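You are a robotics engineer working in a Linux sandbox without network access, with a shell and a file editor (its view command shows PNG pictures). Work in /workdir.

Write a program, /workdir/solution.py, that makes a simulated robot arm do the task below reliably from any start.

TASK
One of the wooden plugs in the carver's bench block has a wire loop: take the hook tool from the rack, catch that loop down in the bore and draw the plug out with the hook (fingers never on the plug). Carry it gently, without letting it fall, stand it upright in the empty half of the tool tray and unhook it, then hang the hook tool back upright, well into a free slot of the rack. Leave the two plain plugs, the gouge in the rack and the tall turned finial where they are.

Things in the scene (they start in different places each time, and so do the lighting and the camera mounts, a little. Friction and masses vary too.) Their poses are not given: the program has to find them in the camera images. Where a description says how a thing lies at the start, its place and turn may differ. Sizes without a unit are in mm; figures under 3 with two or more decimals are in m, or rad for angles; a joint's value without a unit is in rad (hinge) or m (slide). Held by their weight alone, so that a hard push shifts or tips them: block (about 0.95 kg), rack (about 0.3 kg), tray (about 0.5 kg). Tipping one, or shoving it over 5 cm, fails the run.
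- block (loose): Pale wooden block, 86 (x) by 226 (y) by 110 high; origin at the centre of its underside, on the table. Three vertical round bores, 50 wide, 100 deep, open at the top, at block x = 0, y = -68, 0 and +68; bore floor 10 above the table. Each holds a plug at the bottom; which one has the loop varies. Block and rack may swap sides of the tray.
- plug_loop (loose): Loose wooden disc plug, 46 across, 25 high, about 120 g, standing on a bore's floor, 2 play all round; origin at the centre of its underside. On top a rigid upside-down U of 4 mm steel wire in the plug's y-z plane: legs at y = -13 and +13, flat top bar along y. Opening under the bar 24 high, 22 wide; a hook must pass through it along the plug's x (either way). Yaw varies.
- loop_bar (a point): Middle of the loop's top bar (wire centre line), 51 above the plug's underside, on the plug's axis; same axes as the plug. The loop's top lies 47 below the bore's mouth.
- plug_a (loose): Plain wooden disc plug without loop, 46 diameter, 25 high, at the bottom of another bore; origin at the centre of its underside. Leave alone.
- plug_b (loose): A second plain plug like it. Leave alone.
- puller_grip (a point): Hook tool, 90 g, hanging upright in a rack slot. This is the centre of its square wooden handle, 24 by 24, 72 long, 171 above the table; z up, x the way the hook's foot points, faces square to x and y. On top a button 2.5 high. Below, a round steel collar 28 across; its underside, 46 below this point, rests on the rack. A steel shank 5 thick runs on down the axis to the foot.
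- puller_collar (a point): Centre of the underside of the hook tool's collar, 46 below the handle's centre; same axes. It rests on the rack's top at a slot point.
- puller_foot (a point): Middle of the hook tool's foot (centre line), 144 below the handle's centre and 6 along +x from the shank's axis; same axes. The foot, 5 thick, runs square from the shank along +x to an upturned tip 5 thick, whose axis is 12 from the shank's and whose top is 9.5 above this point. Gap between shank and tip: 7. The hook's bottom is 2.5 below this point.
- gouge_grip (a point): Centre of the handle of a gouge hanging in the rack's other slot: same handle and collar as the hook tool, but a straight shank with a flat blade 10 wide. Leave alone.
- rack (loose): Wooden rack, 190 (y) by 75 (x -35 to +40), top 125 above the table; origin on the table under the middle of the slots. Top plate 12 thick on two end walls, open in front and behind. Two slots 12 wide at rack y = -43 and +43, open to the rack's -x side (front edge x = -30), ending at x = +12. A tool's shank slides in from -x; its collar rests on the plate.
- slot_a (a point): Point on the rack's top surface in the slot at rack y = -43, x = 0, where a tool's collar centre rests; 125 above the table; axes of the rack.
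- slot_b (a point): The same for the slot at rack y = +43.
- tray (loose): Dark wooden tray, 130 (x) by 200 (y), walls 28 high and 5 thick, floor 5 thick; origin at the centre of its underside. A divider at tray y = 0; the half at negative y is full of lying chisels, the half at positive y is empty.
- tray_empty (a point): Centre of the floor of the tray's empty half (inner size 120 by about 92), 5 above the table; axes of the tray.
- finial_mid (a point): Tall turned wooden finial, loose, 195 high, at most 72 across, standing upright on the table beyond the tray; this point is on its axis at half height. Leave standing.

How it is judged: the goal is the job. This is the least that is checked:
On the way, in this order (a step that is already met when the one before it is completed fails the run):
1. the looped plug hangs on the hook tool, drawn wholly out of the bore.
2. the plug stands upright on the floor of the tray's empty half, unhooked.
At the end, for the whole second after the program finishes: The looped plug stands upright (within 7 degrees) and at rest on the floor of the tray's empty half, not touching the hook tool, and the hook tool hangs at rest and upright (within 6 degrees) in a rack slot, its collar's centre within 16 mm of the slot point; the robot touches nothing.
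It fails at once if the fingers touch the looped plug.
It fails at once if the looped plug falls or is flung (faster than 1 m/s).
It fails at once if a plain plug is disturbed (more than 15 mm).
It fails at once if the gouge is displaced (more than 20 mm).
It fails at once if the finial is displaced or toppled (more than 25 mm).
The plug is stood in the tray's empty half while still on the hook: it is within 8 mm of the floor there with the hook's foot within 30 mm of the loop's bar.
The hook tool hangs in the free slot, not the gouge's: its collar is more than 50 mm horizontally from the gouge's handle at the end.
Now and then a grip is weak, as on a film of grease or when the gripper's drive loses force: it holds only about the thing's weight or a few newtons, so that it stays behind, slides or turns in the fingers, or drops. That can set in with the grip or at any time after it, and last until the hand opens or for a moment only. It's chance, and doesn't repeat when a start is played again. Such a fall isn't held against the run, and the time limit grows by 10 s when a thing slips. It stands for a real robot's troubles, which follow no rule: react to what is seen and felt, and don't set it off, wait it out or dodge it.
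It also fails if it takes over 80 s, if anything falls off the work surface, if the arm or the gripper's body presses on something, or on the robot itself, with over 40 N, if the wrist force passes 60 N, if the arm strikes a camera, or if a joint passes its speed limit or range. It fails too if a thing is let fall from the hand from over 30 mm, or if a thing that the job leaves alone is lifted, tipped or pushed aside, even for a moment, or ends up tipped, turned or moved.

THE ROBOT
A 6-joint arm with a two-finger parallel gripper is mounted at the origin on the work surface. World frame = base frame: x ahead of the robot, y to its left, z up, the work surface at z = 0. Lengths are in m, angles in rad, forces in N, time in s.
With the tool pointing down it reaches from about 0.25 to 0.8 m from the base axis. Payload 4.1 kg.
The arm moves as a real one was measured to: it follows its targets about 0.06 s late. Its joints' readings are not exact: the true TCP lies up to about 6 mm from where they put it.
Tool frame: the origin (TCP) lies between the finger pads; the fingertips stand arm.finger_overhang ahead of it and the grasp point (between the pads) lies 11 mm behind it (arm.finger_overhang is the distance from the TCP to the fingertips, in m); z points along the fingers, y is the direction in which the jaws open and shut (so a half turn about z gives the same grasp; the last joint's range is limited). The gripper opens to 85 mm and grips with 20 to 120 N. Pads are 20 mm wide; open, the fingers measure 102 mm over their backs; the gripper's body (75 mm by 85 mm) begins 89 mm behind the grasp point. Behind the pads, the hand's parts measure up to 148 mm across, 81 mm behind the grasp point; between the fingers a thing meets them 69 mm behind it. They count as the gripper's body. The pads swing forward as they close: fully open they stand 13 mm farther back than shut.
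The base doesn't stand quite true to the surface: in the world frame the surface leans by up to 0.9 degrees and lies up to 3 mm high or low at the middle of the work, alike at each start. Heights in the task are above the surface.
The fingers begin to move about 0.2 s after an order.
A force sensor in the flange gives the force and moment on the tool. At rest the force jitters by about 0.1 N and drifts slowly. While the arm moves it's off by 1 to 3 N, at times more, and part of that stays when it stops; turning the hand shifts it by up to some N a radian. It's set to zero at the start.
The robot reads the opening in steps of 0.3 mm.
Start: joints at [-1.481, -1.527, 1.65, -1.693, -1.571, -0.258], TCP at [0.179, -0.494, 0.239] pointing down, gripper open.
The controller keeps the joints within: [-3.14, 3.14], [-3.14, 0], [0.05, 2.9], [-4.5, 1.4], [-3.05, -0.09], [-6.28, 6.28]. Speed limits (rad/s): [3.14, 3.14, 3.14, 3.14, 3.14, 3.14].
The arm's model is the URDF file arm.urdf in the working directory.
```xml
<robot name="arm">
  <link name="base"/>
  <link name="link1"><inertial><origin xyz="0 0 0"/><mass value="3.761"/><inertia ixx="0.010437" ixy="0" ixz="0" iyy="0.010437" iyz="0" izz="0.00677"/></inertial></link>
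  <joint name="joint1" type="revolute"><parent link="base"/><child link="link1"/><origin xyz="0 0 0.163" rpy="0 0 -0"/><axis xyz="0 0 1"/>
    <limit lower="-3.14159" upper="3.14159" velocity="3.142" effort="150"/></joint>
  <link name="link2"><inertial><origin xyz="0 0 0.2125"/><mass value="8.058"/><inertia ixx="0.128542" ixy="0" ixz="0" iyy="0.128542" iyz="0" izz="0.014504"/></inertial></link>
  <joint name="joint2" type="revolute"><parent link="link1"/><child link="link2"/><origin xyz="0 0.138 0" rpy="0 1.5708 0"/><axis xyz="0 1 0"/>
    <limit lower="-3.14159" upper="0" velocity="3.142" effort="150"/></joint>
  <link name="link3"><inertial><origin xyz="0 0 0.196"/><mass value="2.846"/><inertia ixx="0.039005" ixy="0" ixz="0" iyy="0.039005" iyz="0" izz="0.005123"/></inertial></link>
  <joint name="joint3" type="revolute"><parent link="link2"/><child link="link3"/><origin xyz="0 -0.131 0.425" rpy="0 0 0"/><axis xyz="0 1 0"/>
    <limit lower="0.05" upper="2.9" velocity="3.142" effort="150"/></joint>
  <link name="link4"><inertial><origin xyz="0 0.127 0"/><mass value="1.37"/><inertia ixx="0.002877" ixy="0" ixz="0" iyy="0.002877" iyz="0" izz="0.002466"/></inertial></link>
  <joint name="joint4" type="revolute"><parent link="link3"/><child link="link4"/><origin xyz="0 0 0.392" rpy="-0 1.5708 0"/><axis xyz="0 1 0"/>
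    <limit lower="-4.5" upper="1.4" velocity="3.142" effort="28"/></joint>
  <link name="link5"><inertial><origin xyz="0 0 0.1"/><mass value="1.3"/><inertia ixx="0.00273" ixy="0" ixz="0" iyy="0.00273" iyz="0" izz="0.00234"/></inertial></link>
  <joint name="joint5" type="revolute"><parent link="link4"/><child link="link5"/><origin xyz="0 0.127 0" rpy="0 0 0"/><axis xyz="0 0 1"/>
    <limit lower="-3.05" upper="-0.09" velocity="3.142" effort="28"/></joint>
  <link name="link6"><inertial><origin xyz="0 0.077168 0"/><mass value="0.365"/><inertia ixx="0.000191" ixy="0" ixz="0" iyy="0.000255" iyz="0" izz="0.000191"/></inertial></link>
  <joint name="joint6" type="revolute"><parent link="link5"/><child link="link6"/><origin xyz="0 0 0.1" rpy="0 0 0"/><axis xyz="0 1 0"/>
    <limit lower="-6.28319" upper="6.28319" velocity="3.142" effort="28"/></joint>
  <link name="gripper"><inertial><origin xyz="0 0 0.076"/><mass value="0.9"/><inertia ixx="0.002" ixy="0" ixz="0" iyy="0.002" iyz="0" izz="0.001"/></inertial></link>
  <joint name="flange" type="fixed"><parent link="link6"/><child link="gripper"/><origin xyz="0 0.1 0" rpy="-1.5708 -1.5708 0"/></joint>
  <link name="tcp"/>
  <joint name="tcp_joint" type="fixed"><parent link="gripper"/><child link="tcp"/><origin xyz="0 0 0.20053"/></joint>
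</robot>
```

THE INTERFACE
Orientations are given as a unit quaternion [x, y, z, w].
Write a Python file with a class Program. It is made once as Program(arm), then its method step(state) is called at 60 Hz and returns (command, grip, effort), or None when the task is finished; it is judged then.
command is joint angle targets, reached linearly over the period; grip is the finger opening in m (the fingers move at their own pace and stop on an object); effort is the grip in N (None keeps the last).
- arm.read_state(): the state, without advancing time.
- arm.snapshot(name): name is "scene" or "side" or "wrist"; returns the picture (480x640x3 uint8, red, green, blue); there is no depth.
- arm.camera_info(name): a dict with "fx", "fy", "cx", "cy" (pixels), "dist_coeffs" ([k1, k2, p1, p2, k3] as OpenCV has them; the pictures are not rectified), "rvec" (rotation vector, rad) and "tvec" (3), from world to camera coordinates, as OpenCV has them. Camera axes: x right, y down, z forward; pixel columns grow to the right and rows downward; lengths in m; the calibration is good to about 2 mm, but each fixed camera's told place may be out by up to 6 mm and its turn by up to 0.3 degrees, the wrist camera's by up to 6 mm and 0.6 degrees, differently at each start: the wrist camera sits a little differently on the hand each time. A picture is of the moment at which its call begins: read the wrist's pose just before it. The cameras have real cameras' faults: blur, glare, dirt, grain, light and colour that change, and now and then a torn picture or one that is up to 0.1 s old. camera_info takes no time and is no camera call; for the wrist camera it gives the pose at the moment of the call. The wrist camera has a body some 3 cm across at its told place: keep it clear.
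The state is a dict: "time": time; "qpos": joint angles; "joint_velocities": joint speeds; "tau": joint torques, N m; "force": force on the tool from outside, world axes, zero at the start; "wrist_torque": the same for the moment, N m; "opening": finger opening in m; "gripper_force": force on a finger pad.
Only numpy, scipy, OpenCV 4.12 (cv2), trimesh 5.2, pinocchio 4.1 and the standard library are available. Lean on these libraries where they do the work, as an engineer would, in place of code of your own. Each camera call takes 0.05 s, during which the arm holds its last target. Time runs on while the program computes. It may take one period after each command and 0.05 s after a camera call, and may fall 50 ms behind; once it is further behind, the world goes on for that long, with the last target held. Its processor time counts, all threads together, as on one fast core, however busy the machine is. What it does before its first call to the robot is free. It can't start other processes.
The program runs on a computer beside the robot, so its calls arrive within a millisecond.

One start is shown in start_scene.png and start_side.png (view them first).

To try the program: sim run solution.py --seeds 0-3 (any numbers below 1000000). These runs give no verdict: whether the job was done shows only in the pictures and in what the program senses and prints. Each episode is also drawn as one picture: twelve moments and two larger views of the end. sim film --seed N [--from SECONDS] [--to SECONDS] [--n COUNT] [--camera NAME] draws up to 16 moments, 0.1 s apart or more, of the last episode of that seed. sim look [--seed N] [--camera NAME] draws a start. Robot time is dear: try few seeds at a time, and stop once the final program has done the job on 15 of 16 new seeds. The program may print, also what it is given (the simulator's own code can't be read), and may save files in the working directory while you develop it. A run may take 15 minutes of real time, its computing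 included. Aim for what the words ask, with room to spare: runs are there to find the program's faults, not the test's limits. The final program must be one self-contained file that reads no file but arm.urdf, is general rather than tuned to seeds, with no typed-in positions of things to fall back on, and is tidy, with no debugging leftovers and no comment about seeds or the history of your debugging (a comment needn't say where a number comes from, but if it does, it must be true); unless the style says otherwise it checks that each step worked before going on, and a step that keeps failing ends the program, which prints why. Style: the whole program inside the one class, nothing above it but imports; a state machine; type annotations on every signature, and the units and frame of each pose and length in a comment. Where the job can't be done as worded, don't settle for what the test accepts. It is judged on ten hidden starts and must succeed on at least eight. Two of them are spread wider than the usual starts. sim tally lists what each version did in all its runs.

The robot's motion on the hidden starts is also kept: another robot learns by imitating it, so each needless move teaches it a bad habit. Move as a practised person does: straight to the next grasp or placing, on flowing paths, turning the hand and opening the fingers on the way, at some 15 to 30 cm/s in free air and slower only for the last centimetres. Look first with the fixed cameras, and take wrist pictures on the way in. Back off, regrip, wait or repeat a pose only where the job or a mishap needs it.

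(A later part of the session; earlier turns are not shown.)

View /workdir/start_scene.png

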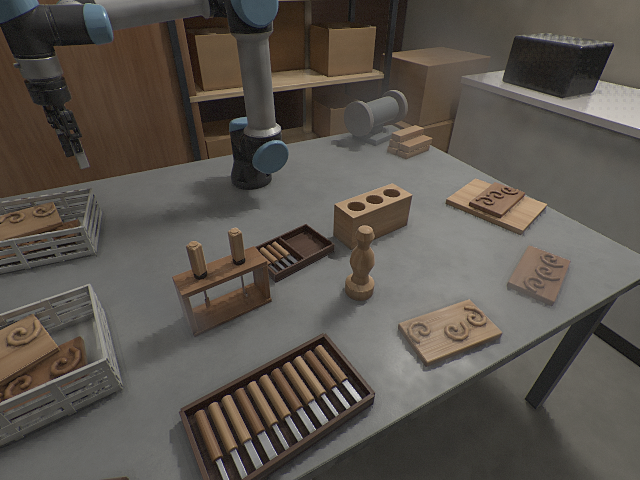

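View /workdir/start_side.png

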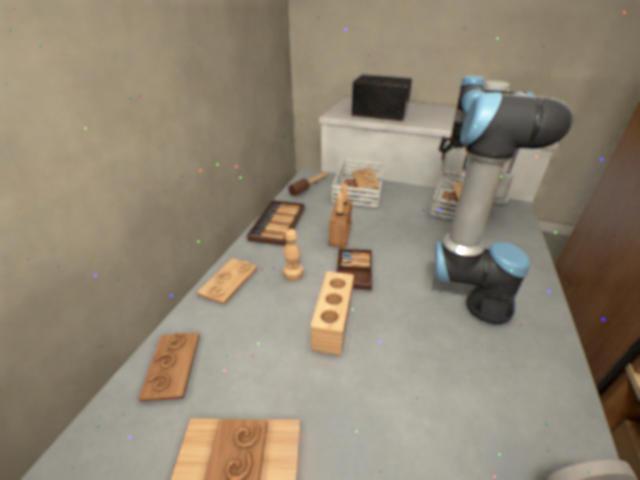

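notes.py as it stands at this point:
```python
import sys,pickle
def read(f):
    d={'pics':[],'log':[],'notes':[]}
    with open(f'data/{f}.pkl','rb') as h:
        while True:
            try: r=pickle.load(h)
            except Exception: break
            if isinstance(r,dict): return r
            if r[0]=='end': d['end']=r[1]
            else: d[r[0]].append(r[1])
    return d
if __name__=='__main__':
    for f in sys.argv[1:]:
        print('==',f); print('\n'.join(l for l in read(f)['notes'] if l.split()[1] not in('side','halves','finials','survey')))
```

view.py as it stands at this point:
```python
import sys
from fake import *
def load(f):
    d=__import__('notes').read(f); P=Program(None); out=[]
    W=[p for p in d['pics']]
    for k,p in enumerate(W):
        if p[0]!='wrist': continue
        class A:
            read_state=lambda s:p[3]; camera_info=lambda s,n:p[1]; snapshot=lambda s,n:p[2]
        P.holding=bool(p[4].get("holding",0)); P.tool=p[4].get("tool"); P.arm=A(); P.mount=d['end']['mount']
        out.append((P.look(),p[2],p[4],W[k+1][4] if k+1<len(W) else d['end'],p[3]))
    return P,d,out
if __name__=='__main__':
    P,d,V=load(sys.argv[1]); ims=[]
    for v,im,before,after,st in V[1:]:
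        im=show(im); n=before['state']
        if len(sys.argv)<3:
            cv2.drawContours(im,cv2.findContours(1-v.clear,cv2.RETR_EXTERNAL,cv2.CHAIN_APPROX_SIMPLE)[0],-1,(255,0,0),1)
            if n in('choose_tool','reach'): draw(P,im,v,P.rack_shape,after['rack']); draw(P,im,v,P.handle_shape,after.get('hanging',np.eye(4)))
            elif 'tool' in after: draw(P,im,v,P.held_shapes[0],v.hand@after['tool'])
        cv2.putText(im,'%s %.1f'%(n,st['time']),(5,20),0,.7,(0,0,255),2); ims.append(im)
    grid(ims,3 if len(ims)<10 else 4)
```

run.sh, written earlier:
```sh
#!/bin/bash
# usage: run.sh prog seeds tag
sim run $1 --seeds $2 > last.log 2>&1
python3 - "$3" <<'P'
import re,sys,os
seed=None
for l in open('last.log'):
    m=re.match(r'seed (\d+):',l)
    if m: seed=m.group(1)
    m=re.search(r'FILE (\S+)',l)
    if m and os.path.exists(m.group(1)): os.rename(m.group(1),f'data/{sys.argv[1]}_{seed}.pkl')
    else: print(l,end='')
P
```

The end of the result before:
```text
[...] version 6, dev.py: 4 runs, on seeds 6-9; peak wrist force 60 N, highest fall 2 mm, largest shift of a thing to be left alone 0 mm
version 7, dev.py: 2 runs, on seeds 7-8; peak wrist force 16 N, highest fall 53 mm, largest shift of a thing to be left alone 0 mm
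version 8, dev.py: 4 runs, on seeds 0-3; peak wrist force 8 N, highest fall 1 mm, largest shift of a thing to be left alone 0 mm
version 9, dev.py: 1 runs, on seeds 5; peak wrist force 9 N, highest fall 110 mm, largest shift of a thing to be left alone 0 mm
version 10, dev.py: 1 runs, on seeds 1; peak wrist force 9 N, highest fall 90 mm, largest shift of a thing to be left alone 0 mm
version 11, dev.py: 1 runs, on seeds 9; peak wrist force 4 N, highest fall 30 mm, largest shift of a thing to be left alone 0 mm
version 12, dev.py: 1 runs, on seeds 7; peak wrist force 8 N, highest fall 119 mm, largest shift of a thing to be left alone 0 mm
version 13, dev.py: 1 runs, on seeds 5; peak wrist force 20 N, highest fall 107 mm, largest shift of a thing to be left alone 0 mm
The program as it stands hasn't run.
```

View /workdir/pics/film_33_5.png

```bash
cd /workdir && cat run.sh; python3 notes.py da_5 | cut -c1-220; python3 view.py da_5 raw
```

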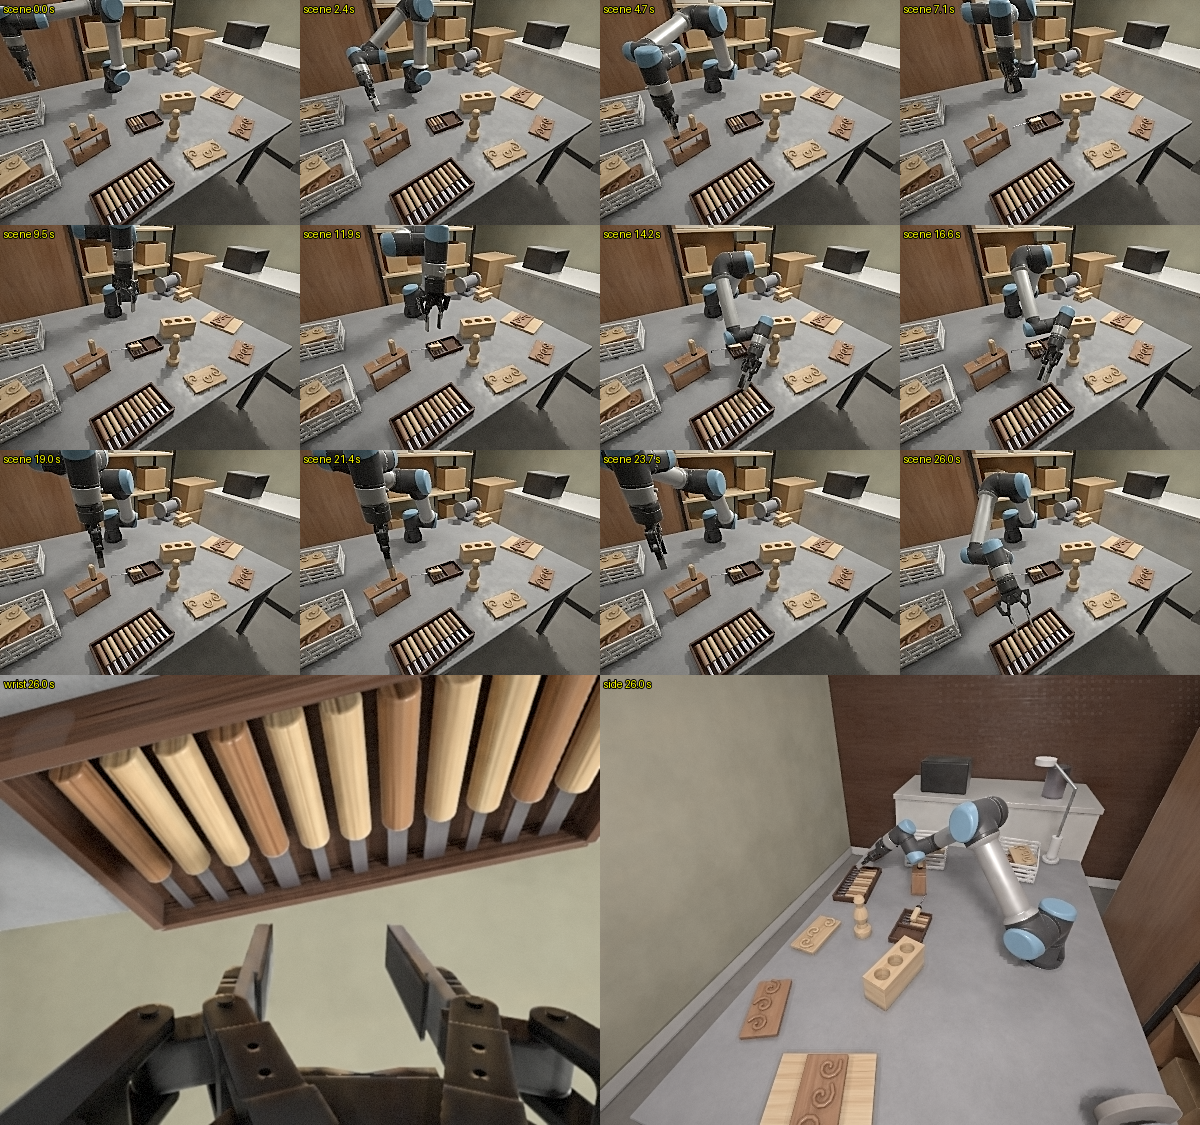

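```text
#!/bin/bash
# usage: run.sh prog seeds tag
sim run $1 --seeds $2 > last.log 2>&1
python3 - "$3" <<'P'
import re,sys,os
seed=None
for l in open('last.log'):
    m=re.match(r'seed (\d+):',l)
    if m: seed=m.group(1)
    m=re.search(r'FILE (\S+)',l)
    if m and os.path.exists(m.group(1)): os.rename(m.group(1),f'data/{sys.argv[1]}_{seed}.pkl')
    else: print(l,end='')
P
== da_5
0.00 fingers [4.6, 2.1, 2.3, 0.1, -0.1, 0.4] 0.70
0.00 tray [509.9, 2.2, -3.1, 0.0, 0.0, -2.0] finial [700.1, 79.3, -2.5, 0.0, 0.0, 0.0]
0.00 choose_tool
2.12 fingers [-0.2, 0.1, 0.5, -0.1, -0.1, -0.2] 0.69
2.12 sight [569.3, -337.6, -0.8, -0.1, -0.9, 13.9] 0.73
2.12 blades [-1.11, 4.07]
2.12 reach
3.24 sight [569.4, -337.2, -1.1, 0.0, -0.9, 13.8] 0.60
3.24 yaw 3.37 3.00 6.62
3.24 hanging [0.3, -43.3, 170.9, 0.0, 0.0, 3.3] 0.56
3.24 grasp
4.39 grip 23.40 29.43
4.39 unrack
4.39 grip [0.4, -0.0, -18.0, 180.0, 0.0, -90.0] 0.51
4.84 slide -0.11 (0.45 0.45 0.45)
5.39 find_loop
6.89 recover
9.19 guesses (0.41 0.23 0.29 0.31 0.25 0.26 0.45 0.39 0.47 0.27)
9.19 feet (0.56 0.56 0.56 0.56)
9.19 found [785.9, -150.8, 8.6, -91.2, 56.0, 4.6] 0.57
9.19 pick_up
15.16 grip 0.00 0.00
16.51 recover
19.61 guesses (0.29 0.22 0.22 0.30 0.30 0.29 0.24 0.21 0.26 0.26)
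19.61 feet (0.31 0.31 0.31 0.31)
19.61 found [585.3, -446.8, 16.3, 85.3, 41.6, 139.9] 0.33
22.99 guesses (0.14 0.18 0.26 0.30 0.37 0.23 0.28 0.24 0.49 0.16)
22.99 feet (0.52 0.52 0.52 0.52)
22.99 found [862.1, -262.2, 13.9, -46.1, 87.2, 134.6] 0.53
22.99 pick_up
```

View /workdir/pics/z.png

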